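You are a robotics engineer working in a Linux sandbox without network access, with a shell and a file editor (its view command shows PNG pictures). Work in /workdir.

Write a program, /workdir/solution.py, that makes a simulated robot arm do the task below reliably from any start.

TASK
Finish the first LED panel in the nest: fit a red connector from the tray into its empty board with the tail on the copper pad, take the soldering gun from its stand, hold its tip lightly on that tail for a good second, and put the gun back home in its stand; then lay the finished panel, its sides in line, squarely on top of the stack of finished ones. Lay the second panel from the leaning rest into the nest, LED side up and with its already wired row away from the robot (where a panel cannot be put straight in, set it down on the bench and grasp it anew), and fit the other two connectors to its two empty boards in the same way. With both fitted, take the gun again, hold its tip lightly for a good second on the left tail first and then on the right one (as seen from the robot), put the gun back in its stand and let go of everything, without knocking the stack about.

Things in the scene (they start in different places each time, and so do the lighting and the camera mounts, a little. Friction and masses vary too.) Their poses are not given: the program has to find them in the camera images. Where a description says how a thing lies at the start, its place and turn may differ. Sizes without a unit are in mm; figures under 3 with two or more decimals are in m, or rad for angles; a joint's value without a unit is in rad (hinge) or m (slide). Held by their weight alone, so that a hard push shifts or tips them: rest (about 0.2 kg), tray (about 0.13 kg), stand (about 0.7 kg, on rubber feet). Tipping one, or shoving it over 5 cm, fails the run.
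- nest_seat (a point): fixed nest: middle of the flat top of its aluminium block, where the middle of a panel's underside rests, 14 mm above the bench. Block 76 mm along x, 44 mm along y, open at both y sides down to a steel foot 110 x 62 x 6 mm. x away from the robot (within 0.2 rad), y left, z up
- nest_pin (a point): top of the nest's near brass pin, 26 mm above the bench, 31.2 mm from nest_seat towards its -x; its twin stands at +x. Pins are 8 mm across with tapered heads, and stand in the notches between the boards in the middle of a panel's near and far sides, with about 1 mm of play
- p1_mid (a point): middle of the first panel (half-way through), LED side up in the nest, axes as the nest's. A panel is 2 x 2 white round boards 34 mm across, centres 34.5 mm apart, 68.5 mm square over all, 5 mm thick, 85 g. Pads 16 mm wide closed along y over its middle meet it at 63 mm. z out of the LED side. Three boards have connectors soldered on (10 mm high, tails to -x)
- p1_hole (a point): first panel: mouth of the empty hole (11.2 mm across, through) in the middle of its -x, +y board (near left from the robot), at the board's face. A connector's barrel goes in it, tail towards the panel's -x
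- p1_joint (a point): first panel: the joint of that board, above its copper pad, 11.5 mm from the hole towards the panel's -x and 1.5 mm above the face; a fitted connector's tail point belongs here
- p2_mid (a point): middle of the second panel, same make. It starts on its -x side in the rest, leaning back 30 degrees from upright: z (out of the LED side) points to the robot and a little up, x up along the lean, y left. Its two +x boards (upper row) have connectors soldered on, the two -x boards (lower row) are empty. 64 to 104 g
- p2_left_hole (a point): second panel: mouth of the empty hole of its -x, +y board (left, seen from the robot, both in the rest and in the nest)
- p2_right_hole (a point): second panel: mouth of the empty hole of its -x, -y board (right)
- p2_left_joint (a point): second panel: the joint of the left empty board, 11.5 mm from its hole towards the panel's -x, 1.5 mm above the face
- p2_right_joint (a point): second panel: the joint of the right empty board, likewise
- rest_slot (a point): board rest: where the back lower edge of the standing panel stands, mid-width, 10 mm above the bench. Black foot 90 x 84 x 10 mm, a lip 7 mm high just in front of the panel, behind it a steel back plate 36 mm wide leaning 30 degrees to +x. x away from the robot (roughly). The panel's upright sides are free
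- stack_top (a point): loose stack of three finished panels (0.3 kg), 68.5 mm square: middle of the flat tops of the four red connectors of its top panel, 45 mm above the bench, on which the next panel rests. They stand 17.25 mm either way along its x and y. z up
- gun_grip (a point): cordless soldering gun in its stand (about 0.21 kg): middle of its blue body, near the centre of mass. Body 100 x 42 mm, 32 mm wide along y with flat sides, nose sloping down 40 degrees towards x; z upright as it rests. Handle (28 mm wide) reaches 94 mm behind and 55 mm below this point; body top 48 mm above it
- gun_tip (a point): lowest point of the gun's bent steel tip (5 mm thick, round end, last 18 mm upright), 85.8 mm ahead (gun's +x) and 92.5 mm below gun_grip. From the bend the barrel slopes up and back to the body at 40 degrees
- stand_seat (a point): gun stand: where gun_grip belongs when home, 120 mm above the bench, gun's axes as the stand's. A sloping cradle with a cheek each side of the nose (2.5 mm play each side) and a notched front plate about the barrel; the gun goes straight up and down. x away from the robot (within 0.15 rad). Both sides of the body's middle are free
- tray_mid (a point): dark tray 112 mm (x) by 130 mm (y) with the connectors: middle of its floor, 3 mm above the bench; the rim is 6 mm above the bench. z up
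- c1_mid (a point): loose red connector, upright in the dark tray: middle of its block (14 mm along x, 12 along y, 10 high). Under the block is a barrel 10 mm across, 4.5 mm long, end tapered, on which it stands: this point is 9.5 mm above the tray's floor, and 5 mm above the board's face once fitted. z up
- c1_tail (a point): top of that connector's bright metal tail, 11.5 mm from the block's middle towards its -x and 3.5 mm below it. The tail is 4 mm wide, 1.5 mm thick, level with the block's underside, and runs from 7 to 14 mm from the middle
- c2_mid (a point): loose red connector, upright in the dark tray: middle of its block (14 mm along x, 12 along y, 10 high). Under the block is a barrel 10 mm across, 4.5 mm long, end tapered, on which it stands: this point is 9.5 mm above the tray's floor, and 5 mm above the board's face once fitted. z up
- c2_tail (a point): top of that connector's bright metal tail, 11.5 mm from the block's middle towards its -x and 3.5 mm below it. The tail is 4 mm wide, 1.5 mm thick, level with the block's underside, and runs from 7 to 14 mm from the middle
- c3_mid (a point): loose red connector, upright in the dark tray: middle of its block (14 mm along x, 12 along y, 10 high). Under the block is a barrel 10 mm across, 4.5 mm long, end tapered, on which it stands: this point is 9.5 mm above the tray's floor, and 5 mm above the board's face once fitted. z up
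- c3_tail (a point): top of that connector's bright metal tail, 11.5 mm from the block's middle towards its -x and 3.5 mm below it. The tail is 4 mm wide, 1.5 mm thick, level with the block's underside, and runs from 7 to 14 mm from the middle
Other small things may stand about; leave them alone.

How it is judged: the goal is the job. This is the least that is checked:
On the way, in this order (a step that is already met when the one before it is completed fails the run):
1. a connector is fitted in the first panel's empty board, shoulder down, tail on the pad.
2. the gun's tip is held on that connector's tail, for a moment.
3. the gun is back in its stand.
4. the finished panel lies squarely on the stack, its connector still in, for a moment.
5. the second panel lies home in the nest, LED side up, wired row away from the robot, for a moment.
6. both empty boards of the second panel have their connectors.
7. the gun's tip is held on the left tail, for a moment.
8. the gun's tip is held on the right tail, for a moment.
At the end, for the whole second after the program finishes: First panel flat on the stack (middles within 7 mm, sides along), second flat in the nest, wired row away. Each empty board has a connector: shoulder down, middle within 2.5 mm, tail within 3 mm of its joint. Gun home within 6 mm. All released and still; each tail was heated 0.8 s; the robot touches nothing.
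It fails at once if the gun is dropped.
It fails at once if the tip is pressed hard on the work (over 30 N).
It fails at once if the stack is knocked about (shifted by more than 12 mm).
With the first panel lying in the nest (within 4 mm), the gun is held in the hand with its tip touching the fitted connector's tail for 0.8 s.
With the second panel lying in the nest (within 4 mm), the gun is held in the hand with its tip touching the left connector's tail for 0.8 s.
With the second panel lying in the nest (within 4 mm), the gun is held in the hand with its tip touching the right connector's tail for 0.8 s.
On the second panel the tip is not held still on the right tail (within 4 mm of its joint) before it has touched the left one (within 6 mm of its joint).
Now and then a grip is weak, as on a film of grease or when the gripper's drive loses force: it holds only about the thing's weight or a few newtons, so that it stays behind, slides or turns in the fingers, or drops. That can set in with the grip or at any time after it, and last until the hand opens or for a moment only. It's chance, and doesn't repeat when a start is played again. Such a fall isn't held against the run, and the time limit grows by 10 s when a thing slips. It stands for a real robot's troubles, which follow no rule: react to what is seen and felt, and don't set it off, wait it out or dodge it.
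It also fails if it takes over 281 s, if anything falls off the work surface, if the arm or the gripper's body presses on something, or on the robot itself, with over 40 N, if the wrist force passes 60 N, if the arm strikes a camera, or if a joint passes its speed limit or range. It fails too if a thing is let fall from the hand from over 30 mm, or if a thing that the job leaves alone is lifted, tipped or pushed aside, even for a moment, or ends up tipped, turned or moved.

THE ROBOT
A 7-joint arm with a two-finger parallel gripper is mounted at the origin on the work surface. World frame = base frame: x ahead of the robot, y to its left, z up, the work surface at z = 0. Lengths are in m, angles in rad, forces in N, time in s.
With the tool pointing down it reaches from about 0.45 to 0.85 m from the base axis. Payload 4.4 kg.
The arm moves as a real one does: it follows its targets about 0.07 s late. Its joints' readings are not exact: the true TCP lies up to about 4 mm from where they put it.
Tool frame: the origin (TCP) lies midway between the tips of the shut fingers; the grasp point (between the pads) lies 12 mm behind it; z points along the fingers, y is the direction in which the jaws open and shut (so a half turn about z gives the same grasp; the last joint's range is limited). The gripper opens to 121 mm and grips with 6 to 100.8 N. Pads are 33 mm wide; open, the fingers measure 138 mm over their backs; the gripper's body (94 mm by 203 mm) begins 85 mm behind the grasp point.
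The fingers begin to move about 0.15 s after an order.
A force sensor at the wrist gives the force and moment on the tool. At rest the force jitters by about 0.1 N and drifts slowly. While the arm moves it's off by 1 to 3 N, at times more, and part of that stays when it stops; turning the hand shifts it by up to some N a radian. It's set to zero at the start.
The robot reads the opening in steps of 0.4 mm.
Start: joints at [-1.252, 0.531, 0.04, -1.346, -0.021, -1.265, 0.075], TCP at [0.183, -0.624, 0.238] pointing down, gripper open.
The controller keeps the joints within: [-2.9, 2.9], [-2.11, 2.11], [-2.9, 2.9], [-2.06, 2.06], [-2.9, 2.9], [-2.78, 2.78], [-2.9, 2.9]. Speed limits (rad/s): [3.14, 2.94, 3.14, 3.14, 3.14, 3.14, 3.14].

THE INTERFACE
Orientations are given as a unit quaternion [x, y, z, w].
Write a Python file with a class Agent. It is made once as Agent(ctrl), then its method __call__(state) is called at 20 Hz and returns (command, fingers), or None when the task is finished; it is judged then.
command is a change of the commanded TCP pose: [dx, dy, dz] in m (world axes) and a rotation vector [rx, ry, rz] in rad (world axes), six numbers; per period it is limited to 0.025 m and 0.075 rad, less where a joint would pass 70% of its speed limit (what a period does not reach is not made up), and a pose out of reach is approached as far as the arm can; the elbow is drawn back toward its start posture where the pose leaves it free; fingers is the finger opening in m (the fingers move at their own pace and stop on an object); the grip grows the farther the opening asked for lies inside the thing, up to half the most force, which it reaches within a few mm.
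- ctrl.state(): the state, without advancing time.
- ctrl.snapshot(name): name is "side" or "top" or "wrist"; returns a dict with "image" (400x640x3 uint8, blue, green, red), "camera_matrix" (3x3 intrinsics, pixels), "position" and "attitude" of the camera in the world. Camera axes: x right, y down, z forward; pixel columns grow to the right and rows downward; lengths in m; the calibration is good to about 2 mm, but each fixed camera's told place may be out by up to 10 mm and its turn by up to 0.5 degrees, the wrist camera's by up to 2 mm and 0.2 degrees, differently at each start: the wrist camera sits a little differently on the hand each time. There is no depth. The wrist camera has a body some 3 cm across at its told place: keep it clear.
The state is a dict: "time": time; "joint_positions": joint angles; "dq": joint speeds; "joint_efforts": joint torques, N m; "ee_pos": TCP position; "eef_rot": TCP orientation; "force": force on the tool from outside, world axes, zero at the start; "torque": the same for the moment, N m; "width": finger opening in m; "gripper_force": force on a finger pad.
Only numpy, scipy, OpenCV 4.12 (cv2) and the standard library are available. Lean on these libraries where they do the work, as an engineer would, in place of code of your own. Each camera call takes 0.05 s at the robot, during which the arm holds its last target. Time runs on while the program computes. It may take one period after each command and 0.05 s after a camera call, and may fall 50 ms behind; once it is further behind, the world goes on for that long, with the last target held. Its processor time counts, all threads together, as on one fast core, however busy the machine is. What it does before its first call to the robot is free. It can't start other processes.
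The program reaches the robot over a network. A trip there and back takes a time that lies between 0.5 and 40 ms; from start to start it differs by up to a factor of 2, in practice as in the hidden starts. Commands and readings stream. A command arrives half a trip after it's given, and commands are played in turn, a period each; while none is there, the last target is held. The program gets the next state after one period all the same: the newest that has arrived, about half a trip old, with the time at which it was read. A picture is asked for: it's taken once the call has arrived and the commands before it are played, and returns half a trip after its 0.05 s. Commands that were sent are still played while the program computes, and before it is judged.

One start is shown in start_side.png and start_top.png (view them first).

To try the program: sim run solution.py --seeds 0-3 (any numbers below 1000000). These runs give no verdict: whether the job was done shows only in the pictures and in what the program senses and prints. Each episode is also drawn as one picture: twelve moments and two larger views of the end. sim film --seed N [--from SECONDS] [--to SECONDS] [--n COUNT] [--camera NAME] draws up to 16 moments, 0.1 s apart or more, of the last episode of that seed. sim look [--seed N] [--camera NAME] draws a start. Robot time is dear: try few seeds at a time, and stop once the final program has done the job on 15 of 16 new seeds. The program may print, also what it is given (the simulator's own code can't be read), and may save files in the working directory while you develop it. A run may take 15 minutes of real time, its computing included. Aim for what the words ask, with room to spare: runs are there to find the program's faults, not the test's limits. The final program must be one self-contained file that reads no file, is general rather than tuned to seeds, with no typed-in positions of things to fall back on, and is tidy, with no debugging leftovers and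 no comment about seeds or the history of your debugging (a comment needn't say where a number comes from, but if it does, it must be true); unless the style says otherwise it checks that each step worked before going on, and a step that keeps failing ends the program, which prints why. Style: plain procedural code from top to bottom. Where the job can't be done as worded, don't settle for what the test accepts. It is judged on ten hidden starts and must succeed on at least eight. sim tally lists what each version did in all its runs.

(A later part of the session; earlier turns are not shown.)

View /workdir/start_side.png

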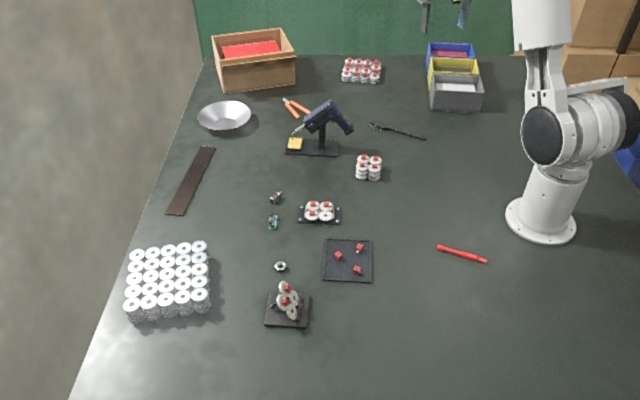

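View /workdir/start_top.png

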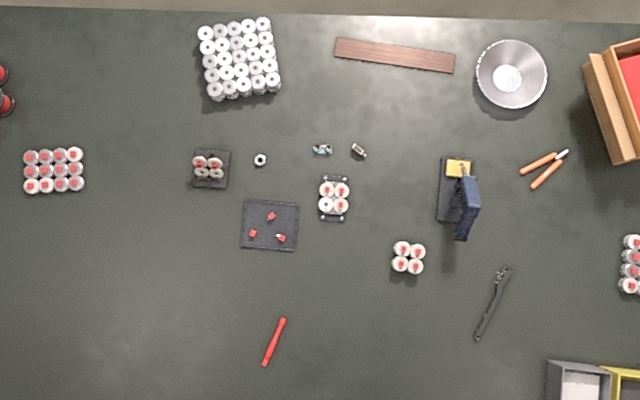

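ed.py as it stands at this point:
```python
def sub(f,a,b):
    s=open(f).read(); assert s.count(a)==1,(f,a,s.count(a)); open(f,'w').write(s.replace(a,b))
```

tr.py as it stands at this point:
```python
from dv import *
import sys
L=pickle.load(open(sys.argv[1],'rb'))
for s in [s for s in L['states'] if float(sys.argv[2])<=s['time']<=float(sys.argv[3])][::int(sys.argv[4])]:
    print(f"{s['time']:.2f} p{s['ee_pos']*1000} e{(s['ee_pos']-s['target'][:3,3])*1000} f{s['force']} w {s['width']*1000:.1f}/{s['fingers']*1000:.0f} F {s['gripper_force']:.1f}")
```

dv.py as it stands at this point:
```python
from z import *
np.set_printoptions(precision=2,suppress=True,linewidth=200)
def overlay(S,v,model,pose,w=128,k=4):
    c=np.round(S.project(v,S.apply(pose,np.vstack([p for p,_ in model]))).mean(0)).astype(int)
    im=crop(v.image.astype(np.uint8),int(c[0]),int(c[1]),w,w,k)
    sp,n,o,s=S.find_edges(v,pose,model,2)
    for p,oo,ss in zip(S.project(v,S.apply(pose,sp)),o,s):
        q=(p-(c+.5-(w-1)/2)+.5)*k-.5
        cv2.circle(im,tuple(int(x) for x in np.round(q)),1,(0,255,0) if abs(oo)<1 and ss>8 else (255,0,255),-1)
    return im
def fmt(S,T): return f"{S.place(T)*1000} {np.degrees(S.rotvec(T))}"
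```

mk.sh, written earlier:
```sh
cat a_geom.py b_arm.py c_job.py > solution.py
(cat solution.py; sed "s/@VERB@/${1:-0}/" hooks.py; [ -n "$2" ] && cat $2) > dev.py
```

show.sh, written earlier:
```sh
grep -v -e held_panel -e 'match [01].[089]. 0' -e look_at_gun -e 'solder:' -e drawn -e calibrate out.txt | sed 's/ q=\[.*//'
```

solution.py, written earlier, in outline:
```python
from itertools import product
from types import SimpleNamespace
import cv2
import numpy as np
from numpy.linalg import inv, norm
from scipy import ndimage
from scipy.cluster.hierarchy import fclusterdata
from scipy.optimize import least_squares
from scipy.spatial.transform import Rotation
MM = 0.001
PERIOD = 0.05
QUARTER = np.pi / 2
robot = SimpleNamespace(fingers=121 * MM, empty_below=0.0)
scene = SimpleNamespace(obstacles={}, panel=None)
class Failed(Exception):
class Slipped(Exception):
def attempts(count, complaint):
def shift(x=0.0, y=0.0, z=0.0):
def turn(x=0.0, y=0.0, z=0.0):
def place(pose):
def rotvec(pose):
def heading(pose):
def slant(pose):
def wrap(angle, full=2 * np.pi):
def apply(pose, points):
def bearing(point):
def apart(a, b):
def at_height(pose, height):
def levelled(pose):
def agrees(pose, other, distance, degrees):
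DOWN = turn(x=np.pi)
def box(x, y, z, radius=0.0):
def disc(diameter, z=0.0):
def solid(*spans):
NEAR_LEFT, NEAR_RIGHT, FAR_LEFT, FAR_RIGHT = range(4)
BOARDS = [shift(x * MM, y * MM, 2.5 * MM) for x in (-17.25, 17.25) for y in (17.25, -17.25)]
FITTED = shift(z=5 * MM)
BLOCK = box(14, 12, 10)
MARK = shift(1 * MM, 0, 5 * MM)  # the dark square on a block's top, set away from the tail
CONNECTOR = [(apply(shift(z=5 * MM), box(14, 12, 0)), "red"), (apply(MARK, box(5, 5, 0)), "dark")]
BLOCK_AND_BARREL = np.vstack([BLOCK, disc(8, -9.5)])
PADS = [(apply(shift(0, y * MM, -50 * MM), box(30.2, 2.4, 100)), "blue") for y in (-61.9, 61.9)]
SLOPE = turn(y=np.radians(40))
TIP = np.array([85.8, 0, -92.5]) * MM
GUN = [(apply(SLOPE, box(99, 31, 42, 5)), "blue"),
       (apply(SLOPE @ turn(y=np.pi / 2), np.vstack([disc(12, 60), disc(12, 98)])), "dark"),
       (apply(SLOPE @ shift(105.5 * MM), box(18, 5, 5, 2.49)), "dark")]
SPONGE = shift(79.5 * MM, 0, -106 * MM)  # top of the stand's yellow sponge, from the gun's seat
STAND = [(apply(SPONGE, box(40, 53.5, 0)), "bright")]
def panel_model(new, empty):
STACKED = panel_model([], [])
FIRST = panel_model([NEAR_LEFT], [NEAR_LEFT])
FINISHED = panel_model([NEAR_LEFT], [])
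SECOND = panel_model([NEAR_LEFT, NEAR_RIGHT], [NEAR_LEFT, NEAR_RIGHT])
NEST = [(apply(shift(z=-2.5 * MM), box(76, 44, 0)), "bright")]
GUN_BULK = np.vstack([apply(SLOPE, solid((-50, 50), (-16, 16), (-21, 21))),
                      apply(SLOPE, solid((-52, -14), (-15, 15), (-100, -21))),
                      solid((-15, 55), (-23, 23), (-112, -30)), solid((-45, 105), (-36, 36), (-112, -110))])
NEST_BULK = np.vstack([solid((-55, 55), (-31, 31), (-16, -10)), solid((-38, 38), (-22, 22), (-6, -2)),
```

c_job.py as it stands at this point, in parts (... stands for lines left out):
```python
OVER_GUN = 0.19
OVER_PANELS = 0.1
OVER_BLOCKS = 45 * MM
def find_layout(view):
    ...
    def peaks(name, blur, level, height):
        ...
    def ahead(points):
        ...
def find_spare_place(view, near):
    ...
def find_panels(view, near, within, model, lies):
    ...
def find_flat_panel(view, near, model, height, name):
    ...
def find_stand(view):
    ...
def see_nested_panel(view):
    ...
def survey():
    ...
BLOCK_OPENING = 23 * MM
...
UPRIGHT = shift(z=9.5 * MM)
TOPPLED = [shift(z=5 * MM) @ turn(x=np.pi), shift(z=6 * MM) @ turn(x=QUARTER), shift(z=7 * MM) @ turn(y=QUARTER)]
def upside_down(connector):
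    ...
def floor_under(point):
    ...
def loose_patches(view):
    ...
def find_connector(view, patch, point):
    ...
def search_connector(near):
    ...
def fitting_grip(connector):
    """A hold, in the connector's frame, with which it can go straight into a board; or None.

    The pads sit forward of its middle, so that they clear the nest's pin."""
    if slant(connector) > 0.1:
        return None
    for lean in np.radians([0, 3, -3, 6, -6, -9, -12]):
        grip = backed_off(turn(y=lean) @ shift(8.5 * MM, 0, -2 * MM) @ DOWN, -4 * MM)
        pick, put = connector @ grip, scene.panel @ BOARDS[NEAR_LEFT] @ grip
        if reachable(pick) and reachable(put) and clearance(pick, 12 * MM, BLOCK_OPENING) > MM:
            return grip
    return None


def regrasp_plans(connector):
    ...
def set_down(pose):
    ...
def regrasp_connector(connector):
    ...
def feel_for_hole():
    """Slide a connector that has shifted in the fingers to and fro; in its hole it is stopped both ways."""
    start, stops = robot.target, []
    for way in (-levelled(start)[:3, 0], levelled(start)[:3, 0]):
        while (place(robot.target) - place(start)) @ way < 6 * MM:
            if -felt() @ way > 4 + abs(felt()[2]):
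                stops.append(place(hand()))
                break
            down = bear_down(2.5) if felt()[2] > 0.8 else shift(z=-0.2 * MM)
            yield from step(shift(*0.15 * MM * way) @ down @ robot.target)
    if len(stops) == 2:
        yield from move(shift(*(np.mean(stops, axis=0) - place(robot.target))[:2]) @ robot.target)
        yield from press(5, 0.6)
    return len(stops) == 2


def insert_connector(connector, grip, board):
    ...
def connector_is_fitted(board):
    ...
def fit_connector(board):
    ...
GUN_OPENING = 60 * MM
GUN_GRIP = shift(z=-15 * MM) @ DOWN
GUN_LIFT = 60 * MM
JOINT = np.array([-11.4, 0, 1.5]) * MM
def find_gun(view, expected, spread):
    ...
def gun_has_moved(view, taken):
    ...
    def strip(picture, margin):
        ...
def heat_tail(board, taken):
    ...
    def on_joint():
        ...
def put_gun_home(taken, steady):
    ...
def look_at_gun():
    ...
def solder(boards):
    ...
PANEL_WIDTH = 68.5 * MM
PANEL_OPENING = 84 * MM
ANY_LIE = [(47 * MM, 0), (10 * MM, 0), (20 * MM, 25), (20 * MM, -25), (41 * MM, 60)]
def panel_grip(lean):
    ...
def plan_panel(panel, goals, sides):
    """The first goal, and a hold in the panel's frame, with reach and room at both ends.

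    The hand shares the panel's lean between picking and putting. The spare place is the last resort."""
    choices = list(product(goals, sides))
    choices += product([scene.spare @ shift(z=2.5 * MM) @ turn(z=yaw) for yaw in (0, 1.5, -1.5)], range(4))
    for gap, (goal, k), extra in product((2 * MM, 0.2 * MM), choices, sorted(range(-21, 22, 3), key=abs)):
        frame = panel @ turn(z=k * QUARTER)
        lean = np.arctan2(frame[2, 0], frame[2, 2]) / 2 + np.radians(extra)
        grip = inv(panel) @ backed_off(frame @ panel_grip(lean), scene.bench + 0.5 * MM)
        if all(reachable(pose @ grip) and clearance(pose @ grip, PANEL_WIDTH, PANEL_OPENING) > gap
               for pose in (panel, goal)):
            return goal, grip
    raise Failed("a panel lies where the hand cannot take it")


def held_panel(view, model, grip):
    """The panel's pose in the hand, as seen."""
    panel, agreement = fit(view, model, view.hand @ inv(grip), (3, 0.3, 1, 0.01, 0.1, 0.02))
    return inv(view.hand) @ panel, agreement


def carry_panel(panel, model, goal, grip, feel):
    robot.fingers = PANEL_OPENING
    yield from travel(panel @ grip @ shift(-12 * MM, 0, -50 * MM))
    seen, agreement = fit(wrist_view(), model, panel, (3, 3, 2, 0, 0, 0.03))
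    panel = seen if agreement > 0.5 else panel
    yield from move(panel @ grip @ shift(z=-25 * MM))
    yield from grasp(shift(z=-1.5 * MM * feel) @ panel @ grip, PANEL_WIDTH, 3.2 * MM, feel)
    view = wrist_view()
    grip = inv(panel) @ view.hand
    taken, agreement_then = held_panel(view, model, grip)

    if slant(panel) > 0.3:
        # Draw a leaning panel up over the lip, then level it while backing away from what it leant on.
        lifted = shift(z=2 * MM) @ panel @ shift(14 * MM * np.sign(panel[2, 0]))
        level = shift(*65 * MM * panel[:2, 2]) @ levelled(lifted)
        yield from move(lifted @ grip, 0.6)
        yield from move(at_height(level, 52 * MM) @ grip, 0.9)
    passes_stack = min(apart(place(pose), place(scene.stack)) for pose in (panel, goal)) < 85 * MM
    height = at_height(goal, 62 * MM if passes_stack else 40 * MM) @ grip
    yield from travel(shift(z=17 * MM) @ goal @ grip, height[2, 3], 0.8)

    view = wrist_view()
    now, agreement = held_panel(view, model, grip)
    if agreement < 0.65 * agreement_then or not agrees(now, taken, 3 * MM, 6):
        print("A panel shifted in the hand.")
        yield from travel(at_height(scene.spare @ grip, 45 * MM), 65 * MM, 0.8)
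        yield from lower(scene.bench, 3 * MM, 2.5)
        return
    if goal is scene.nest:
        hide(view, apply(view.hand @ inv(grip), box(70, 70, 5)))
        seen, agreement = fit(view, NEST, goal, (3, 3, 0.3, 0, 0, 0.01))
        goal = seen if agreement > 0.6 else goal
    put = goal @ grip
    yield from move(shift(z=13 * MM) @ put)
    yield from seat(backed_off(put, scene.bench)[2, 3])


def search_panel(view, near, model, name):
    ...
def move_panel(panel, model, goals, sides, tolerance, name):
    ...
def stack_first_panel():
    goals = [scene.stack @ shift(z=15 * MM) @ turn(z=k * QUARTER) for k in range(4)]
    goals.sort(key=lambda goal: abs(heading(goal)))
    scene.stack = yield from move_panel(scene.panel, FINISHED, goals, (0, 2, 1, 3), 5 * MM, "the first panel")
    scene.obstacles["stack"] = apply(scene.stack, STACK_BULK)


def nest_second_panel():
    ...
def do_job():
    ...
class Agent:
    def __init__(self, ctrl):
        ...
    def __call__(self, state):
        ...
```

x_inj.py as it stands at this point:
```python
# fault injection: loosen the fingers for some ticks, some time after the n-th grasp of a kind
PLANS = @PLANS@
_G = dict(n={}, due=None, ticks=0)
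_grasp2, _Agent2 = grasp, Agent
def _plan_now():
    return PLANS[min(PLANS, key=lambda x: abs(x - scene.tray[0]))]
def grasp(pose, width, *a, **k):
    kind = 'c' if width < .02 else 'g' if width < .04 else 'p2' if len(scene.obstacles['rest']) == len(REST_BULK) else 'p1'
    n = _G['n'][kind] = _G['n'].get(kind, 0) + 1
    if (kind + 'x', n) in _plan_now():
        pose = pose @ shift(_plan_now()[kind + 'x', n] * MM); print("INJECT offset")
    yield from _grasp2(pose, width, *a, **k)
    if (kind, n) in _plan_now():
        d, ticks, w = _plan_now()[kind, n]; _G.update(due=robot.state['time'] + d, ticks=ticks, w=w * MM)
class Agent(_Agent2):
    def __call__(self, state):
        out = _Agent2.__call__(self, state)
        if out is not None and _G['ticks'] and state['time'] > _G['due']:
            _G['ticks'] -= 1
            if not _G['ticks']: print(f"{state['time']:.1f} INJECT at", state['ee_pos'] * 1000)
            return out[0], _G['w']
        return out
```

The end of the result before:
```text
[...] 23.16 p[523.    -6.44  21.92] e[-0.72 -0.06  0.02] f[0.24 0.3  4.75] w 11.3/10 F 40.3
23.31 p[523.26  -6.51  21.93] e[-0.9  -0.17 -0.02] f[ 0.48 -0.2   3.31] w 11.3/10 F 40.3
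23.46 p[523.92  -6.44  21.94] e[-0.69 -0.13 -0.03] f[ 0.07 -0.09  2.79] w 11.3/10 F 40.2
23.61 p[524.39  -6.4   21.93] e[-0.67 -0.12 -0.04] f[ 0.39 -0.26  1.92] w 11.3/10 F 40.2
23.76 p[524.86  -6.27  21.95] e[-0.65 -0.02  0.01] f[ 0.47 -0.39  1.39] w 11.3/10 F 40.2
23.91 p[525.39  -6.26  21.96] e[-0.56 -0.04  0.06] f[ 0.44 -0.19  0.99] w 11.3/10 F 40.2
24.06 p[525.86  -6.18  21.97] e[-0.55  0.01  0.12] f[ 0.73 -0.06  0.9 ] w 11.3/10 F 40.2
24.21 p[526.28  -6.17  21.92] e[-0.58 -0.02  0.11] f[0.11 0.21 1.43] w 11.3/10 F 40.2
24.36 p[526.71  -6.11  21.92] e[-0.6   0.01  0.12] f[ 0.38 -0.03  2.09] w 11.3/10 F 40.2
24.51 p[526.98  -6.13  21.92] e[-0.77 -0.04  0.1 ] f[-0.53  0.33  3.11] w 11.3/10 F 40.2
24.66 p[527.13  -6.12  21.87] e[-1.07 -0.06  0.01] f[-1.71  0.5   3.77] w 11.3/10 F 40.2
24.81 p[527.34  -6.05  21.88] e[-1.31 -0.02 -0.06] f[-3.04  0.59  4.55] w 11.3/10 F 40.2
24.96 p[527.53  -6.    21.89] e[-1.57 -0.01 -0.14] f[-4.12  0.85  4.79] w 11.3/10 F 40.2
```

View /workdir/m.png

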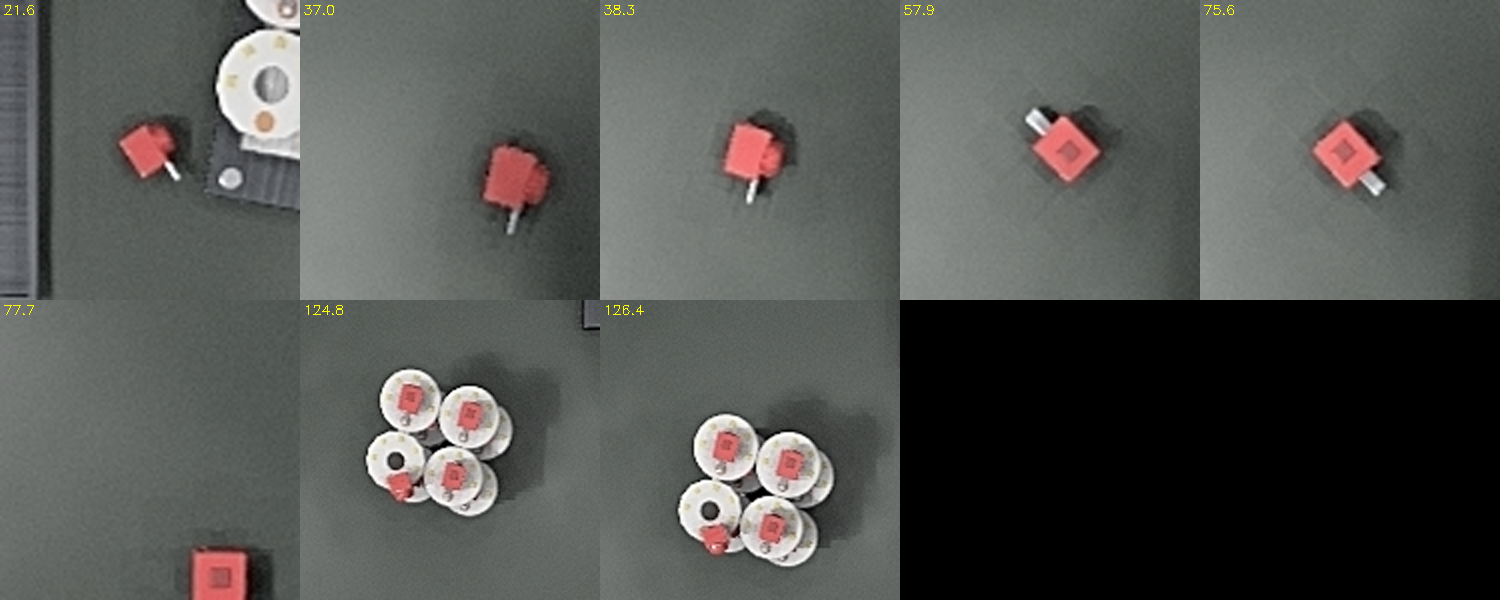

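```bash
cd /workdir; python3 - <<'E'
from ed import sub
f='c_job.py'; g='a_geom.py'
sub(g,'-106 * MM','-106.6 * MM')
sub(f,'shift(8.5 * MM, 0, -2 * MM)','shift(8.5 * MM, 0, -2.5 * MM)')
sub(f,'@ way < 6 * MM','@ way < 9 * MM')
sub(f,'''    for gap, (goal, k), extra in product((2 * MM, 0.2 * MM), choices, sorted(range(-21, 22, 3), key=abs)):
''','''    roomy, cramped = (2 * MM, scene.bench + 0.5 * MM), (0.2 * MM, panel[2, 3] - 2 * MM - 17 * MM * slant(panel))
    for (gap, floor), (goal, k), extra in product((roomy, cramped), choices, sorted(range(-21, 22, 3), key=abs)):
''')
sub(f,'backed_off(frame @ panel_grip(lean), scene.bench + 0.5 * MM)','backed_off(frame @ panel_grip(lean), floor)')
sub(f,'''    panel = seen if agreement > 0.5 else panel
''','''    if agreement > 0.5:
        if goal is not scene.nest:
            goal = shift(*(place(seen) - place(panel))[:2]) @ goal  # from on high both looked off alike
        panel = seen
''')
sub(f,'''    scene.stack = yield from move_panel(scene.panel, FINISHED, goals, (0, 2, 1, 3), 5 * MM, "the first panel")
    scene.obstacles["stack"] = apply(scene.stack, STACK_BULK)
''','''    see_nested_panel((yield from look_at(place(scene.panel), OVER_GUN)))
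    scene.stack = yield from move_panel(scene.panel, FINISHED, goals, (0, 2, 1, 3), 5 * MM, "the first panel")
    scene.obstacles["stack"] = apply(scene.stack, STACK_BULK)
    view, block = wrist_view(), place(scene.stack @ BOARDS[NEAR_LEFT] @ FITTED)
    if not any(apart(patch_place(view, patch, block[2]), block) < 3.5 * MM for patch in blobs(view, "red", 25)):
        raise Failed("the first panel has lost its connector")
''')
sub('x_inj.py',"    yield from _grasp2(","""    if (kind + 't', n) in _plan_now():
        x, z, p = _plan_now()[kind + 't', n]; pose = pose @ shift(x * MM, 0, -z * MM) @ turn(y=p); print("INJECT turn")
        global gun_has_moved
        keep = gun_has_moved
        def gun_has_moved(*a):
            globals()['gun_has_moved'] = keep; return True
    yield from _grasp2(""")
E
sh mk.sh 1 x_inj.py; sed -i "s/@PLANS@/{.511:{('gt',1):(0,8,.25),('gt',3):(4,18,-.1)}, .497:{('p2',1):(0.6,5,75),('gt',1):(-3,5,-.3)}, .521:{('cx',1):5,('p1',1):(1.2,5,75)}, .435:{('p1',1):(0.5,5,75),('p2',1):(2.2,5,75)}}/" dev.py; sim run dev.py --seeds 0,14,34,10 > out.txt; sh show.sh
```

```text
seed 0: ran (208.85 s, 1.47 s of it while the program computed)
  peaks (forces smoothed over 0.04 s; joint_speed as a share of its limit): {'wrist_N': 10.61, 'joint_speed': 0.42}
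  printed:
    15.2 grasp w=11.3 F=41.0
    19.9 lower seat:496 dz=3.0 f=[-0.47  0.81  8.43]
    31.2 connector_is_fitted:834 q=1.00 d=[-0.32 -0.05  0.  ] [ 0.    0.   -0.54]
    INJECT turn
    36.5 grasp w=31.8 F=50.3
    The gun is not steady in the hand.
    39.6 find_gun:871 q=0.62 d=[-0.11  0.    0.03] [-0.  -0.2  0. ]
    47.1 lower put_gun_home:921 dz=-2.6 f=[0.35 0.93 3.68]
    52.4 grasp w=31.8 F=50.4
    61.2 lower heat_tail:899 dz=-4.3 f=[-0.68 -0.32  1.36]
    The gun is not steady in the hand.
    65.2 find_gun:871 q=0.73 d=[0.34 0.   1.71] [ 0.   0.5 -0. ]
    72.2 lower put_gun_home:921 dz=-4.1 f=[-0.83  0.4   3.45]
    INJECT turn
    76.9 grasp w=31.8 F=50.3
    The gun is not steady in the hand.
    79.4 find_gun:871 q=0.71 d=[-0.08  0.   -0.33] [-0.    0.05  0.  ]
    86.2 lower put_gun_home:921 dz=-0.4 f=[2.69 0.37 3.63]
    90.3 grasp w=31.8 F=50.2
    97.9 lower heat_tail:899 dz=-1.0 f=[-0.18  0.06  1.59]
    106.5 lower put_gun_home:921 dz=0.1 f=[-0.12  0.86  3.49]
    plan [546.42 -22.89  16.48] [  0.     0.   -11.77] -> [ 418.38 -179.68   48.07] [-13.55   0.     6.  ] [3.59 4.25]
    112.4 carry_panel:1001 q=0.84 d=[ 0.97 -0.83 -0.12] [0.   0.   0.09]
    114.5 grasp w=66.3 F=45.7
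    120.6 lower seat:496 dz=-0.7 f=[0.16 0.21 7.56]
    123.5 move_panel:1061 q=0.97 d=[0.02 0.83 0.17] [ 0.46  1.23 -0.22]
    plan [546.08 356.32  41.18] [ -5.11 -57.19  -9.33] -> [544.24 -23.69  16.34] [-10.42  -0.    28.67] [17.25  4.25]
    130.8 carry_panel:1001 q=0.84 d=[-0.02 -1.63 -0.87] [ 0.  -0.   0.2]
    133.5 grasp w=66.3 F=47.8
    140.0 carry_panel:1031 q=0.92 d=[ 1.77 -0.03 -0.04] [0.   0.   0.08]
    143.0 lower seat:496 dz=1.1 f=[ 1.34 -0.2   5.14]
    146.1 move_panel:1061 q=0.99 d=[-0.87  0.17  0.36] [-0.28  0.19  0.17]
    152.7 grasp w=11.3 F=28.3
    159.7 lower seat:496 dz=-3.4 f=[-0.11  0.43  9.23]
    161.8 connector_is_fitted:834 q=1.00 d=[-0.32 -0.12  0.  ] [ 0.    0.   -0.27]
    168.9 grasp w=11.3 F=41.6
    174.6 lower seat:496 dz=-0.1 f=[-0.83  0.43  6.22]
    176.9 connector_is_fitted:834 q=0.98 d=[0.01 0.29 0.  ] [0.   0.   0.18]
    182.0 grasp w=31.8 F=50.2
    190.1 lower heat_tail:899 dz=-1.2 f=[-0.44  0.25  1.78]
    197.3 lower heat_tail:899 dz=-1.2 f=[-0.22  0.08  1.6 ]
    205.8 lower put_gun_home:921 dz=0.2 f=[-0.34  1.23  6.53]
    Job done.
    d/log_5109_1372_2073.pkl
seed 14: stopped at 92.38 s: the force at the wrist passed 60 N (92.38 s, 0.52 s of it while the program computed)
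  peaks (forces smoothed over 0.04 s; joint_speed as a share of its limit): {'wrist_N': 60.96, 'joint_speed': 0.45}
  printed:
    17.2 grasp w=11.3 F=44.4
    23.2 lower seat:496 dz=-0.4 f=[-0.36  0.42  4.68]
    25.3 connector_is_fitted:834 q=1.00 d=[-0.22  0.19  0.  ] [0.   0.   0.76]
    INJECT turn
    31.1 grasp w=31.8 F=50.2
    The gun is not steady in the hand.
    34.3 find_gun:871 q=0.70 d=[-0.02  0.   -0.07] [-0.   0.2 -0. ]
    41.3 lower put_gun_home:921 dz=-0.4 f=[0.33 1.03 3.96]
    45.6 grasp w=31.8 F=50.4
    53.4 lower heat_tail:899 dz=0.2 f=[-0.72 -0.01  2.12]
    62.0 lower put_gun_home:921 dz=-0.2 f=[-0.63  0.58  3.45]
    plan [575.13 -57.18  15.91] [0.   0.   8.93] -> [ 424.44 -158.82   48.02] [-3.48  0.    6.  ] [4.02 4.25]
    67.5 carry_panel:1001 q=0.85 d=[ 0.36 -0.96  0.47] [ 0.    0.   -0.07]
    69.5 grasp w=66.3 F=45.4
    75.5 lower seat:496 dz=-0.8 f=[0.16 0.42 5.84]
    78.3 move_panel:1061 q=0.98 d=[0.6  0.77 0.01] [ 0.19  0.29 -0.09]
    plan [626.29 294.74  40.51] [ -3.81 -56.94  -7.39] -> [575.01 -57.58  15.86] [ 8.9  -0.   28.51] [17.25  4.25]
    84.8 carry_panel:1001 q=0.67 d=[-0.32 -1.63 -1.44] [-0.    0.    0.09]
    87.4 grasp w=66.3 F=46.9
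    88.2 INJECT at [637.84 290.61  46.34]
seed 34: ran (193.56 s, 0.3 s of it while the program computed)
  peaks (forces smoothed over 0.04 s; joint_speed as a share of its limit): {'wrist_N': 9.81, 'joint_speed': 0.32}
  printed:
    INJECT offset
    14.2 grasp w=10.9 F=36.5
    18.9 lower seat:496 dz=4.6 f=[0.32 0.35 6.02]
    35.6 lower set_down:777 dz=0.3 f=[0.01 0.84 7.44]
    45.1 lower grasp:511 dz=0.4 f=[-0.29 -0.51 -0.63]
    45.6 grasp w=11.3 F=42.5
    48.7 see_nested_panel:619 q=0.67 d=[4.65 2.4  0.21] [0.   0.   0.82]
    51.2 lower seat:496 dz=3.7 f=[-0.23  0.46  3.63]
    68.0 lower set_down:777 dz=-0.0 f=[-0.32  0.66  5.4 ]
    75.1 lower grasp:511 dz=0.1 f=[-0.09 -0.02  0.17]
    75.6 grasp w=11.3 F=43.4
    78.7 see_nested_panel:619 q=0.64 d=[2.29 4.29 0.15] [ 0.    0.   -1.45]
    81.6 lower seat:496 dz=1.6 f=[-0.23  1.31  3.33]
    83.8 see_nested_panel:619 q=0.76 d=[-1.59 -2.36  0.3 ] [0.   0.   0.27]
    83.8 connector_is_fitted:834 q=0.97 d=[-2.75  0.17  0.  ] [ 0.    0.   -0.97]
    91.3 lower grasp:511 dz=-0.2 f=[-0.15 -0.15 -0.13]
    91.8 grasp w=11.3 F=39.3
    92.8 see_nested_panel:619 q=0.60 d=[-1.34  0.21  0.15] [0.   0.   0.13]
    95.4 lower seat:496 dz=2.9 f=[-0.25  0.54  3.07]
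    98.4 connector_is_fitted:834 q=1.00 d=[0.03 0.6  0.  ] [0.   0.   1.53]
    103.5 grasp w=31.8 F=50.3
    112.0 lower heat_tail:899 dz=-1.0 f=[-0.3  -0.09  1.27]
    121.0 lower put_gun_home:921 dz=0.2 f=[-1.01  0.93  5.51]
    plan [538.57 -20.91  16.99] [0.  0.  3.2] -> [ 475.63 -128.97   48.16] [26.15 -0.    0.  ] [4.2  4.25]
    126.8 carry_panel:1001 q=0.86 d=[ 0.33 -0.49 -0.57] [ 0.    0.   -0.12]
    129.5 grasp w=66.3 F=44.7
    130.9 INJECT at [513.71 -64.02  56.74]
    A panel slipped.
    133.6 move_panel:1061 q=1.00 d=[ -0.29   0.05 -13.63] [0.54 1.58 0.05]
    plan [ 475.34 -129.05   34.53] [ 0.    0.   26.21] -> [ 475.63 -128.97   48.16] [26.15 -0.    0.  ] [4.19 4.25]
    135.7 carry_panel:1001 q=0.83 d=[ 0.1  -1.02 -1.21] [ 0.    0.   -0.07]
    139.6 lower grasp:511 dz=-0.0 f=[-0.58  0.46 -0.35]
    140.1 grasp w=66.3 F=48.3
    145.5 lower seat:496 dz=-4.8 f=[-0.45 -0.14 -0.5 ]
    148.2 move_panel:1061 q=0.98 d=[ -1.88   0.19 -13.63] [0.71 1.66 1.09]
    plan [ 473.86 -129.63   34.53] [ 0.    0.   27.25] -> [ 475.63 -128.97   48.16] [26.15  0.    0.  ] [3.83 4.25]
    150.2 carry_panel:1001 q=0.83 d=[ 0.13 -1.04 -1.3 ] [ 0.   0.  -0.1]
    153.8 lower grasp:511 dz=0.3 f=[-0.09 -0.01  0.39]
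    154.4 grasp w=66.3 F=48.3
    159.8 lower seat:496 dz=-4.7 f=[ 0.48 -0.04  0.28]
    162.6 move_panel:1061 q=0.99 d=[ -1.64  -0.06 -13.57] [0.38 1.6  1.56]
    plan [ 474.19 -129.75   34.58] [ 0.    0.   27.71] -> [ 475.63 -128.97   48.16] [26.15  0.    0.  ] [3.78 4.25]
    164.6 carry_panel:1001 q=0.83 d=[ 0.1  -1.04 -1.37] [ 0.    0.   -0.08]
    168.4 lower grasp:511 dz=0.0 f=[-0.06  0.32  0.35]
    168.9 grasp w=66.3 F=48.3
    174.5 lower seat:496 dz=-4.8 f=[-0.2   0.52  0.11]
    177.3 move_panel:1061 q=1.00 d=[ -1.62  -0.14 -13.69] [0.56 1.55 1.71]
    plan [ 474.23 -129.81   34.46] [ 0.    0.   27.87] -> [ 475.63 -128.97   48.16] [26.15  0.    0.  ] [3.66 4.25]
    179.3 carry_panel:1001 q=0.82 d=[ 0.09 -1.06 -1.25] [ 0.    0.   -0.08]
    183.2 lower grasp:511 dz=-0.0 f=[ 0.26  0.42 -0.04]
    183.7 grasp w=66.3 F=48.3
    189.3 lower seat:496 dz=-4.7 f=[-0.14  0.18  0.2 ]
    192.1 move_panel:1061 q=0.99 d=[ -1.73   0.02 -13.73] [0.54 1.62 1.38]
    Stopped: the first panel cannot be laid in its place.
    d/log_5211_1213_1920.pkl
seed 10: ran (74.16 s, 0.87 s of it while the program computed)
  peaks (forces smoothed over 0.04 s; joint_speed as a share of its limit): {'wrist_N': 5.98, 'joint_speed': 0.46}
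  printed:
    15.9 grasp w=11.3 F=46.6
    21.9 lower seat:496 dz=-0.4 f=[-0.1   0.22  4.25]
    24.1 connector_is_fitted:834 q=1.00 d=[0.15 0.01 0.  ] [ 0.    0.   -0.38]
    29.5 grasp w=31.8 F=50.3
    36.5 lower heat_tail:899 dz=0.6 f=[-0.27 -0.24  1.52]
    44.7 lower put_gun_home:921 dz=0.1 f=[-0.1   0.31  3.89]
    plan [562.28  22.01  15.04] [ 0.    0.   -7.35] -> [ 479.41 -109.35   47.46] [-67.31   0.     0.  ] [4.53 4.25]
    50.4 carry_panel:1001 q=0.86 d=[ 0.65 -0.89 -0.03] [ 0.    0.   -0.05]
    52.6 grasp w=66.3 F=44.9
    53.3 INJECT at [563.83  21.03  52.48]
    A panel slipped.
    55.6 move_panel:1061 q=0.62 d=[ -0.39   2.3  -11.45] [-0.88  1.87 -0.61]
    plan [563.38  21.43  15.11] [ 0.    0.   -8.27] -> [ 479.41 -109.35   47.46] [-67.31   0.     0.  ] [4.71 4.25]
    59.4 carry_panel:1001 q=0.78 d=[ 0.64 -0.53 -0.06] [ 0.    0.   -0.07]
    62.7 lower grasp:511 dz=0.5 f=[-0.17 -0.09  0.01]
    63.2 grasp w=66.3 F=44.5
    69.4 lower seat:496 dz=-1.3 f=[-0.59  0.16  3.46]
    72.8 move_panel:1061 q=0.89 d=[-0.52  0.21 -0.6 ] [-0.85  0.77  0.06]
    Stopped: the first panel has lost its connector.
    d/log_4322_1983_727.pkl
4 run
```

```bash
cd /workdir; sim film --seed 14 --from 87.6 --to 92.4 --n 16 --camera wrist; cp $(ls -t pics/part* | head -1) m.png; python3 tr.py d/log_5109_1372_2073.pkl 19.9 29.5 6
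```

View /workdir/m.png

```text
picture: /workdir/pics/part_1_14.png
19.90 p[539.45  -5.68  24.41] e[0.03 0.02 0.84] f[-4.86 -1.54  2.5 ] w 10.9/10 F 30.1
20.20 p[539.49  -5.75  24.28] e[ 0.07 -0.05  0.59] f[-4.93 -0.91  7.84] w 10.9/10 F 30.3
20.50 p[539.47  -5.72  24.3 ] e[ 0.05 -0.02  0.61] f[-4.5  -1.03  6.22] w 10.9/10 F 30.3
20.80 p[539.48  -5.68  24.33] e[0.05 0.02 0.66] f[-4.23 -0.98  6.79] w 10.9/10 F 30.3
21.10 p[539.42  -5.73  24.27] e[-0.01 -0.03  0.58] f[-4.   -0.85  7.11] w 10.9/10 F 30.3
21.40 p[539.5   -5.67  24.34] e[0.07 0.03 0.63] f[-3.88 -0.81  6.94] w 10.9/10 F 30.3
21.70 p[539.46  -5.7   24.34] e[0.04 0.   0.3 ] f[-4.03 -0.99  5.66] w 10.9/10 F 30.2
22.00 p[539.47  -5.69  24.38] e[ 0.93 -0.15  0.16] f[-3.68 -1.49  4.13] w 10.9/10 F 30.2
22.30 p[537.86  -5.54  24.39] e[ 0.21 -0.16  0.02] f[-3.7  -1.48  3.24] w 10.9/10 F 30.2
22.60 p[536.73  -5.23  24.41] e[-0.04 -0.02  0.05] f[-4.27 -1.6   1.73] w 10.9/10 F 30.1
22.90 p[536.06  -5.02  24.45] e[0.18 0.04 0.17] f[-3.9  -1.32  0.99] w 10.9/10 F 30.1
23.20 p[535.6   -4.9   24.53] e[ 0.6  -0.01  0.33] f[-3.22 -1.57  0.99] w 10.9/10 F 30.1
23.50 p[535.19  -4.8   24.58] e[ 1.08 -0.07  0.47] f[-1.09 -1.59  1.2 ] w 10.9/10 F 30.1
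23.80 p[534.9   -4.66  24.69] e[ 1.38 -0.03  0.62] f[ 1.28 -2.25  1.56] w 10.9/10 F 30.1
24.10 p[534.82  -4.65  24.7 ] e[0.41 0.13 0.71] f[ 0.63 -2.28  0.95] w 10.9/10 F 30.0
24.40 p[535.07  -4.61  24.53] e[-0.22  0.34  0.58] f[-0.72 -2.77  3.25] w 10.9/10 F 30.2
24.70 p[535.23  -4.61  24.35] e[-0.95  0.49  0.21] f[-2.72 -1.6   5.19] w 10.9/10 F 30.2
25.00 p[535.67  -4.92  24.34] e[-1.39  0.35  0.02] f[-4.7  -0.83  4.55] w 10.9/10 F 30.2
25.30 p[536.83  -5.49  24.36] e[-1.12 -0.06 -0.04] f[-5.22 -1.75  2.17] w 10.9/10 F 30.1
25.60 p[538.18  -5.9   24.44] e[-0.66 -0.31  0.31] f[-4.77 -1.78  0.41] w 10.9/10 F 30.0
25.90 p[539.34  -5.77  24.4 ] e[-0.38 -0.02  0.28] f[-5.28 -1.41  2.05] w 10.9/10 F 30.1
26.20 p[540.25  -5.87  24.38] e[-0.36  0.04  0.25] f[-5.42 -1.71  2.14] w 10.9/10 F 30.1
26.50 p[541.1   -6.01  24.38] e[-0.39  0.06  0.24] f[-5.48 -1.58  2.43] w 10.9/10 F 30.1
26.80 p[541.99  -6.12  24.35] e[-0.39  0.12  0.22] f[-5.57 -1.85  2.18] w 10.9/10 F 30.1
27.10 p[542.86  -6.29  24.37] e[-0.41  0.11  0.24] f[-5.41 -1.57  2.21] w 10.9/10 F 30.1
27.40 p[543.18  -6.34  24.32] e[-0.97  0.22  0.12] f[-7.46 -0.79  3.99] w 10.9/10 F 30.2
27.70 p[543.62  -6.24  24.32] e[-1.41  0.49 -0.04] f[-9.94  0.39  4.54] w 10.9/10 F 30.2
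28.00 p[543.87  -6.19  24.31] e[-2.05  0.69 -0.23] f[-11.1    1.13   4.77] w 10.9/10 F 30.2
28.30 p[544.18  -6.03  24.32] e[-2.63  1.02 -0.39] f[-12.27   1.98   4.85] w 10.9/10 F 30.2
28.60 p[544.49  -5.95  24.37] e[-2.6   1.12 -0.5 ] f[-12.93   2.54   4.61] w 10.9/10 F 30.2
28.90 p[540.96  -5.42  24.84] e[ 1.26 -0.12  0.08] f[-5.36 -1.81 -0.09] w 10.9/10 F 30.0
29.20 p[540.21  -5.55  24.88] e[ 0.51 -0.25  0.47] f[-4.53 -2.1   0.05] w 10.9/10 F 30.0
29.50 p[539.84  -5.31  24.7 ] e[ 0.15 -0.01  0.01] f[-4.59 -1.7  -0.11] w 10.9/18 F 30.0
```

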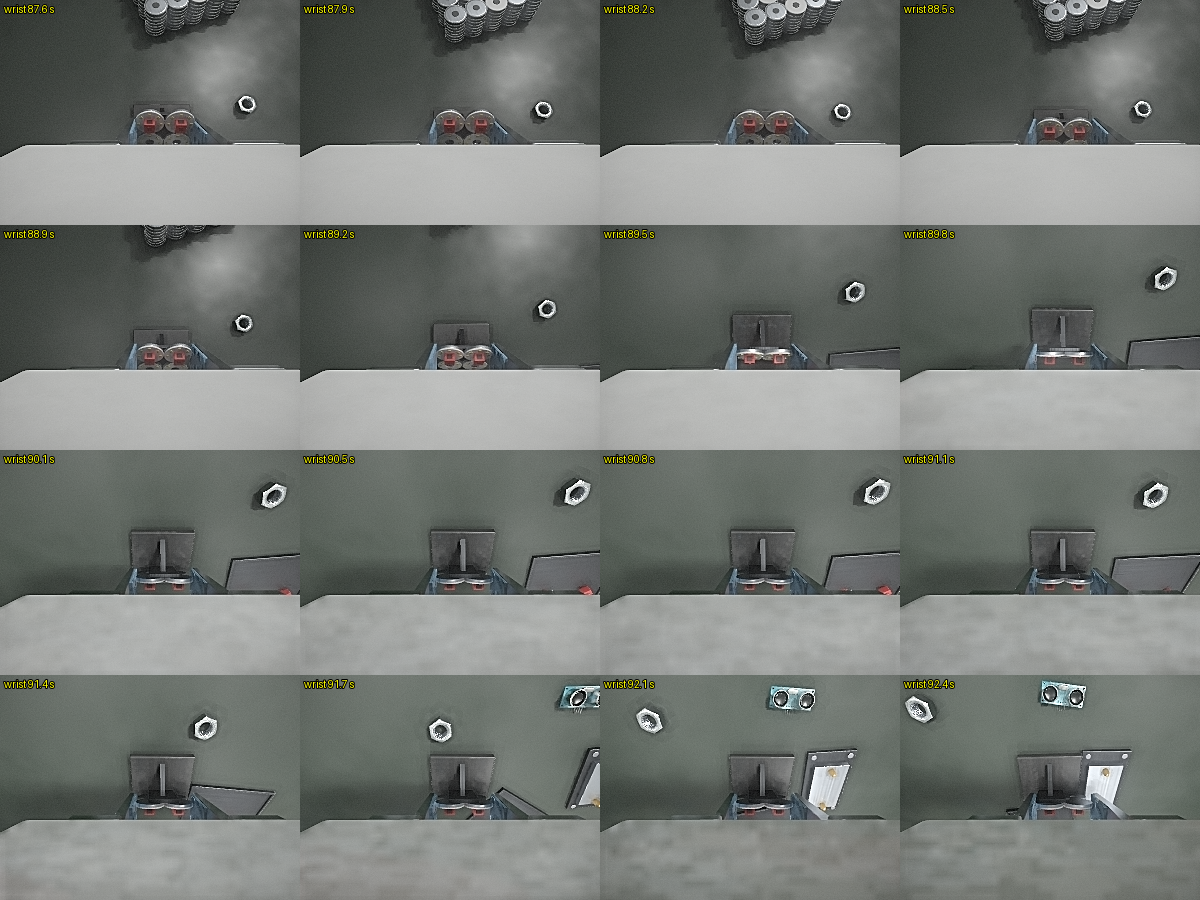

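```bash
cd /workdir; cat > t10.py <<'E'
from dv import *
import solution as S,glob
from solution import *
for f in sorted(glob.glob('d/log_*')):
    L=pickle.load(open(f,'rb')); V={v.t:v for v in L['views']}; ref=None
    for t,w,m,g,T,q in L['fits']:
        if w.startswith('held_panel'):
            v=V[t]; v.image=v.image.astype(np.float32); m=SECOND if m[4][1]=='dark' else FINISHED
            r=[fit(v,m,g,sp) for sp in ((3,.3,1,.01,.1,.02),(4,.3,4,.01,.1,.02))]; r=[(inv(v.hand)@T,q) for T,q in r]; G=inv(v.hand)@g
            if ref is not None and np.allclose(G,ref[0],atol=1e-6):
                print(f[6:-4],round(t),2 if m is SECOND else 1,*[f"{place(inv(a[0])@b[0])*1000} {np.degrees(norm(rotvec(inv(a[0])@b[0]))):.1f} q {a[1]:.2f} {b[1]:.2f} |" for a,b in zip(ref[1],r)])
            else: ref=(G,r)
E
python3 t10.py; sed -n '/^def held_panel/,/^def stack_first/p' c_job.py
```

```text
4113_1980_1117 62 1 [-0.1  -0.04  0.17] 0.8 q 0.87 0.84 | [-0.1  -0.04  0.21] 0.8 q 0.87 0.84 |
4113_1980_1117 87 1 [0.02 0.01 0.02] 0.1 q 0.87 0.87 | [0.02 0.01 0.04] 0.1 q 0.86 0.87 |
4113_1980_1896 60 1 [-0.07 -0.   -0.44] 0.7 q 0.86 0.83 | [-0.13 -0.02 -0.64] 0.7 q 0.86 0.83 |
4113_1980_1896 83 1 [ 0.76 -0.12  0.4 ] 1.7 q 0.67 0.00 | [ 0.97 -0.1   0.63] 1.8 q 0.66 0.00 |
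4176_1989_1235 57 1 [-0.71 -0.2  -2.28] 2.2 q 0.78 0.75 | [-0.87 -0.23 -3.49] 1.9 q 0.78 0.77 |
4176_1989_1235 102 1 [-0.17 -0.04  0.15] 0.4 q 0.80 0.83 | [-0.18 -0.02  0.12] 0.4 q 0.80 0.80 |
4176_1989_1235 118 1 [-0.04  0.02 -0.13] 0.4 q 0.83 0.83 | [-0.04  0.02 -0.15] 0.4 q 0.83 0.83 |
4176_1989_1857 56 1 [-0.47 -0.02 -0.78] 0.9 q 0.78 0.83 | [-0.64 -0.05 -1.13] 1.1 q 0.78 0.82 |
4176_1989_1857 78 1 [ 0.57 -0.1   0.21] 2.0 q 0.77 0.00 | [ 0.67 -0.09  0.32] 2.0 q 0.77 0.00 |
4185_1936_1303 79 1 [-0.22  0.02 -0.24] 2.1 q 0.82 0.86 | [-0.23  0.01 -0.34] 2.0 q 0.82 0.86 |
4185_1936_1303 93 1 [0.01 0.05 0.02] 0.2 q 0.87 0.86 | [0.   0.05 0.02] 0.2 q 0.87 0.86 |
4185_1936_1303 107 1 [0.03 0.06 0.08] 0.1 q 0.88 0.86 | [0.03 0.06 0.11] 0.2 q 0.88 0.85 |
4185_1936_2323 83 1 [-0.25  0.04 -0.55] 0.4 q 0.83 0.78 | [-0.38  0.01 -0.9 ] 0.5 q 0.83 0.77 |
4185_1936_2323 107 1 [ 0.52  0.04 -0.  ] 2.2 q 0.74 0.00 | [ 0.52  0.04 -0.01] 2.2 q 0.74 0.00 |
4322_1983_727 66 1 [-0.3  -0.11 -0.62] 0.7 q 0.88 0.86 | [-0.35 -0.13 -0.83] 0.7 q 0.88 0.86 |
4945_1316_1593 64 1 [-0.05 -0.04 -0.03] 0.2 q 0.87 0.85 | [-0.05 -0.05 -0.04] 0.2 q 0.87 0.85 |
4945_1316_1593 81 1 [ 0.42  0.11 -1.01] 5.5 q 0.86 0.86 | [ 0.29  0.08 -1.37] 5.4 q 0.86 0.86 |
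4945_1316_1593 111 1 [-1.7   0.82 -0.96] 1.3 q 0.88 0.00 | [-1.73  0.8  -1.25] 1.4 q 0.88 0.00 |
4945_1316_1593 125 1 [ 0.21 -0.05  0.06] 4.9 q 0.87 0.00 | [ 0.21 -0.05  0.08] 4.9 q 0.87 0.00 |
4945_1316_1593 140 1 [ 0.12 -0.18 -0.01] 4.4 q 0.87 0.00 | [ 0.11 -0.18 -0.01] 4.4 q 0.87 0.00 |
4945_1316_1593 153 1 [ 0.13 -0.17  0.08] 4.6 q 0.87 0.00 | [ 0.13 -0.16  0.1 ] 4.6 q 0.87 0.00 |
5109_1372_2073 117 1 [-0.19  0.   -0.29] 0.5 q 0.81 0.78 | [-0.24 -0.01 -0.44] 0.5 q 0.81 0.78 |
5109_1372_2073 140 2 [0.15 0.13 0.37] 1.2 q 0.76 0.00 | [0.44 0.16 0.66] 1.4 q 0.75 0.00 |
5211_1213_1152 56 1 [-0.07 -0.02  0.07] 0.6 q 0.84 0.80 | [-0.06 -0.01  0.09] 0.6 q 0.84 0.80 |
5211_1213_1152 94 1 [-0.19 -0.17  0.19] 0.3 q 0.79 0.72 | [-0.24 -0.13  0.55] 0.6 q 0.78 0.72 |
5211_1213_1152 110 1 [-0.03  0.04  0.08] 0.6 q 0.82 0.81 | [0.02 0.05 0.15] 0.4 q 0.82 0.82 |
5211_1213_1585 57 1 [-0.27 -0.06 -0.38] 0.5 q 0.80 0.78 | [-0.32 -0.07 -0.58] 0.5 q 0.80 0.78 |
5211_1213_1585 85 1 [-0.14  0.25 -0.6 ] 0.7 q 0.85 0.00 | [-0.17  0.24 -0.79] 0.7 q 0.85 0.00 |
5211_1213_1677 81 1 [-0.27 -0.08 -0.37] 0.5 q 0.83 0.78 | [-0.34 -0.11 -0.71] 0.4 q 0.83 0.78 |
5211_1213_1677 99 2 [ 1.05 -0.    0.49] 1.6 q 0.71 0.17 | [0.69 0.02 0.12] 1.4 q 0.71 0.14 |
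5211_1213_1780 60 1 [-0.22 -0.08 -0.39] 0.2 q 0.83 0.75 | [-0.27 -0.1  -0.63] 0.1 q 0.83 0.75 |
5211_1213_1780 81 1 [ 0.71 -0.12  0.12] 2.3 q 0.72 0.00 | [ 0.78 -0.12  0.21] 2.3 q 0.71 0.00 |
5211_1213_1920 141 1 [-0.01  0.    0.01] 0.1 q 0.80 0.80 | [-0.02  0.   -0.03] 0.1 q 0.80 0.79 |
5211_1213_1920 156 1 [-0.01 -0.02 -0.02] 0.3 q 0.83 0.82 | [-0.01 -0.01 -0.04] 0.2 q 0.83 0.81 |
5211_1213_1920 170 1 [ 0.01  0.   -0.05] 0.0 q 0.82 0.80 | [ 0.01 -0.   -0.09] 0.0 q 0.82 0.80 |
5211_1213_1920 185 1 [-0.    0.02  0.02] 0.2 q 0.82 0.82 | [-0.01  0.02  0.03] 0.3 q 0.83 0.81 |
def held_panel(view, model, grip):
    """The panel's pose in the hand, as seen."""
    panel, agreement = fit(view, model, view.hand @ inv(grip), (3, 0.3, 1, 0.01, 0.1, 0.02))
    return inv(view.hand) @ panel, agreement


def carry_panel(panel, model, goal, grip, feel):
    robot.fingers = PANEL_OPENING
    yield from travel(panel @ grip @ shift(-12 * MM, 0, -50 * MM))
    seen, agreement = fit(wrist_view(), model, panel, (3, 3, 2, 0, 0, 0.03))
    if agreement > 0.5:
        if goal is not scene.nest:
            goal = shift(*(place(seen) - place(panel))[:2]) @ goal  # from on high both looked off alike
        panel = seen
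    yield from move(panel @ grip @ shift(z=-25 * MM))
    yield from grasp(shift(z=-1.5 * MM * feel) @ panel @ grip, PANEL_WIDTH, 3.2 * MM, feel)
    view = wrist_view()
    grip = inv(panel) @ view.hand
    taken, agreement_then = held_panel(view, model, grip)

    if slant(panel) > 0.3:
        # Draw a leaning panel up over the lip, then level it while backing away from what it leant on.
        lifted = shift(z=2 * MM) @ panel @ shift(14 * MM * np.sign(panel[2, 0]))
        level = shift(*65 * MM * panel[:2, 2]) @ levelled(lifted)
        yield from move(lifted @ grip, 0.6)
        yield from move(at_height(level, 52 * MM) @ grip, 0.9)
    passes_stack = min(apart(place(pose), place(scene.stack)) for pose in (panel, goal)) < 85 * MM
    height = at_height(goal, 62 * MM if passes_stack else 40 * MM) @ grip
    yield from travel(shift(z=17 * MM) @ goal @ grip, height[2, 3], 0.8)

    view = wrist_view()
    now, agreement = held_panel(view, model, grip)
    if agreement < 0.65 * agreement_then or not agrees(now, taken, 3 * MM, 6):
        print("A panel shifted in the hand.")
        yield from travel(at_height(scene.spare @ grip, 45 * MM), 65 * MM, 0.8)
        yield from lower(scene.bench, 3 * MM, 2.5)
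        return
    if goal is scene.nest:
        hide(view, apply(view.hand @ inv(grip), box(70, 70, 5)))
        seen, agreement = fit(view, NEST, goal, (3, 3, 0.3, 0, 0, 0.01))
        goal = seen if agreement > 0.6 else goal
    put = goal @ grip
    yield from move(shift(z=13 * MM) @ put)
    yield from seat(backed_off(put, scene.bench)[2, 3])


def search_panel(view, near, model, name):
    """A panel that is not where it was meant to go, in the given view or in a wider one."""
    for wider in (False, True):
        if wider:
            view = yield from look_at(near - (70 * MM, 0, 0), 0.25)
        for panel in find_panels(view, near, 0.25, model, ANY_LIE):
            if apart(place(panel), place(scene.stack)) > 12 * MM or panel[2, 3] > scene.stack[2, 3] + 7 * MM:
                view = yield from look_at(apply(panel, (0, 0, 60 * MM)), OVER_PANELS)
                return fit(view, model, panel, (5, 5, 8, 0.1, 0.1, 0.1))[0]
    raise Failed(f"{name} is not to be found lying LED side up")


def move_panel(panel, model, goals, sides, tolerance, name):
    """Bring a panel to one of its goals, fetching it again from wherever it slips. Returns its pose there."""
    for attempt in attempts(5, f"{name} cannot be laid in its place"):
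        goal, grip = plan_panel(panel, goals, sides)
        try:
            yield from carry_panel(panel, model, goal, grip, feel=attempt > 0)
        except Slipped:
            print("A panel slipped.")
        yield from release(PANEL_OPENING)
        left_at = place(robot.target @ inv(grip))
        view = yield from look_at(left_at - (20 * MM, 0, 0), OVER_PANELS)
        panel, agreement = fit(view, model, goal, (5, 5, 5, 0.1, 0.1, 0.1))
        if agreement < 0.8:
            panel = yield from search_panel(view, left_at, model, name)
        if slant(panel) < np.radians(4):
            panel = levelled(panel)
        if any(agrees(panel, wanted, tolerance, 4) for wanted in goals):
            return panel


def stack_first_panel():
```

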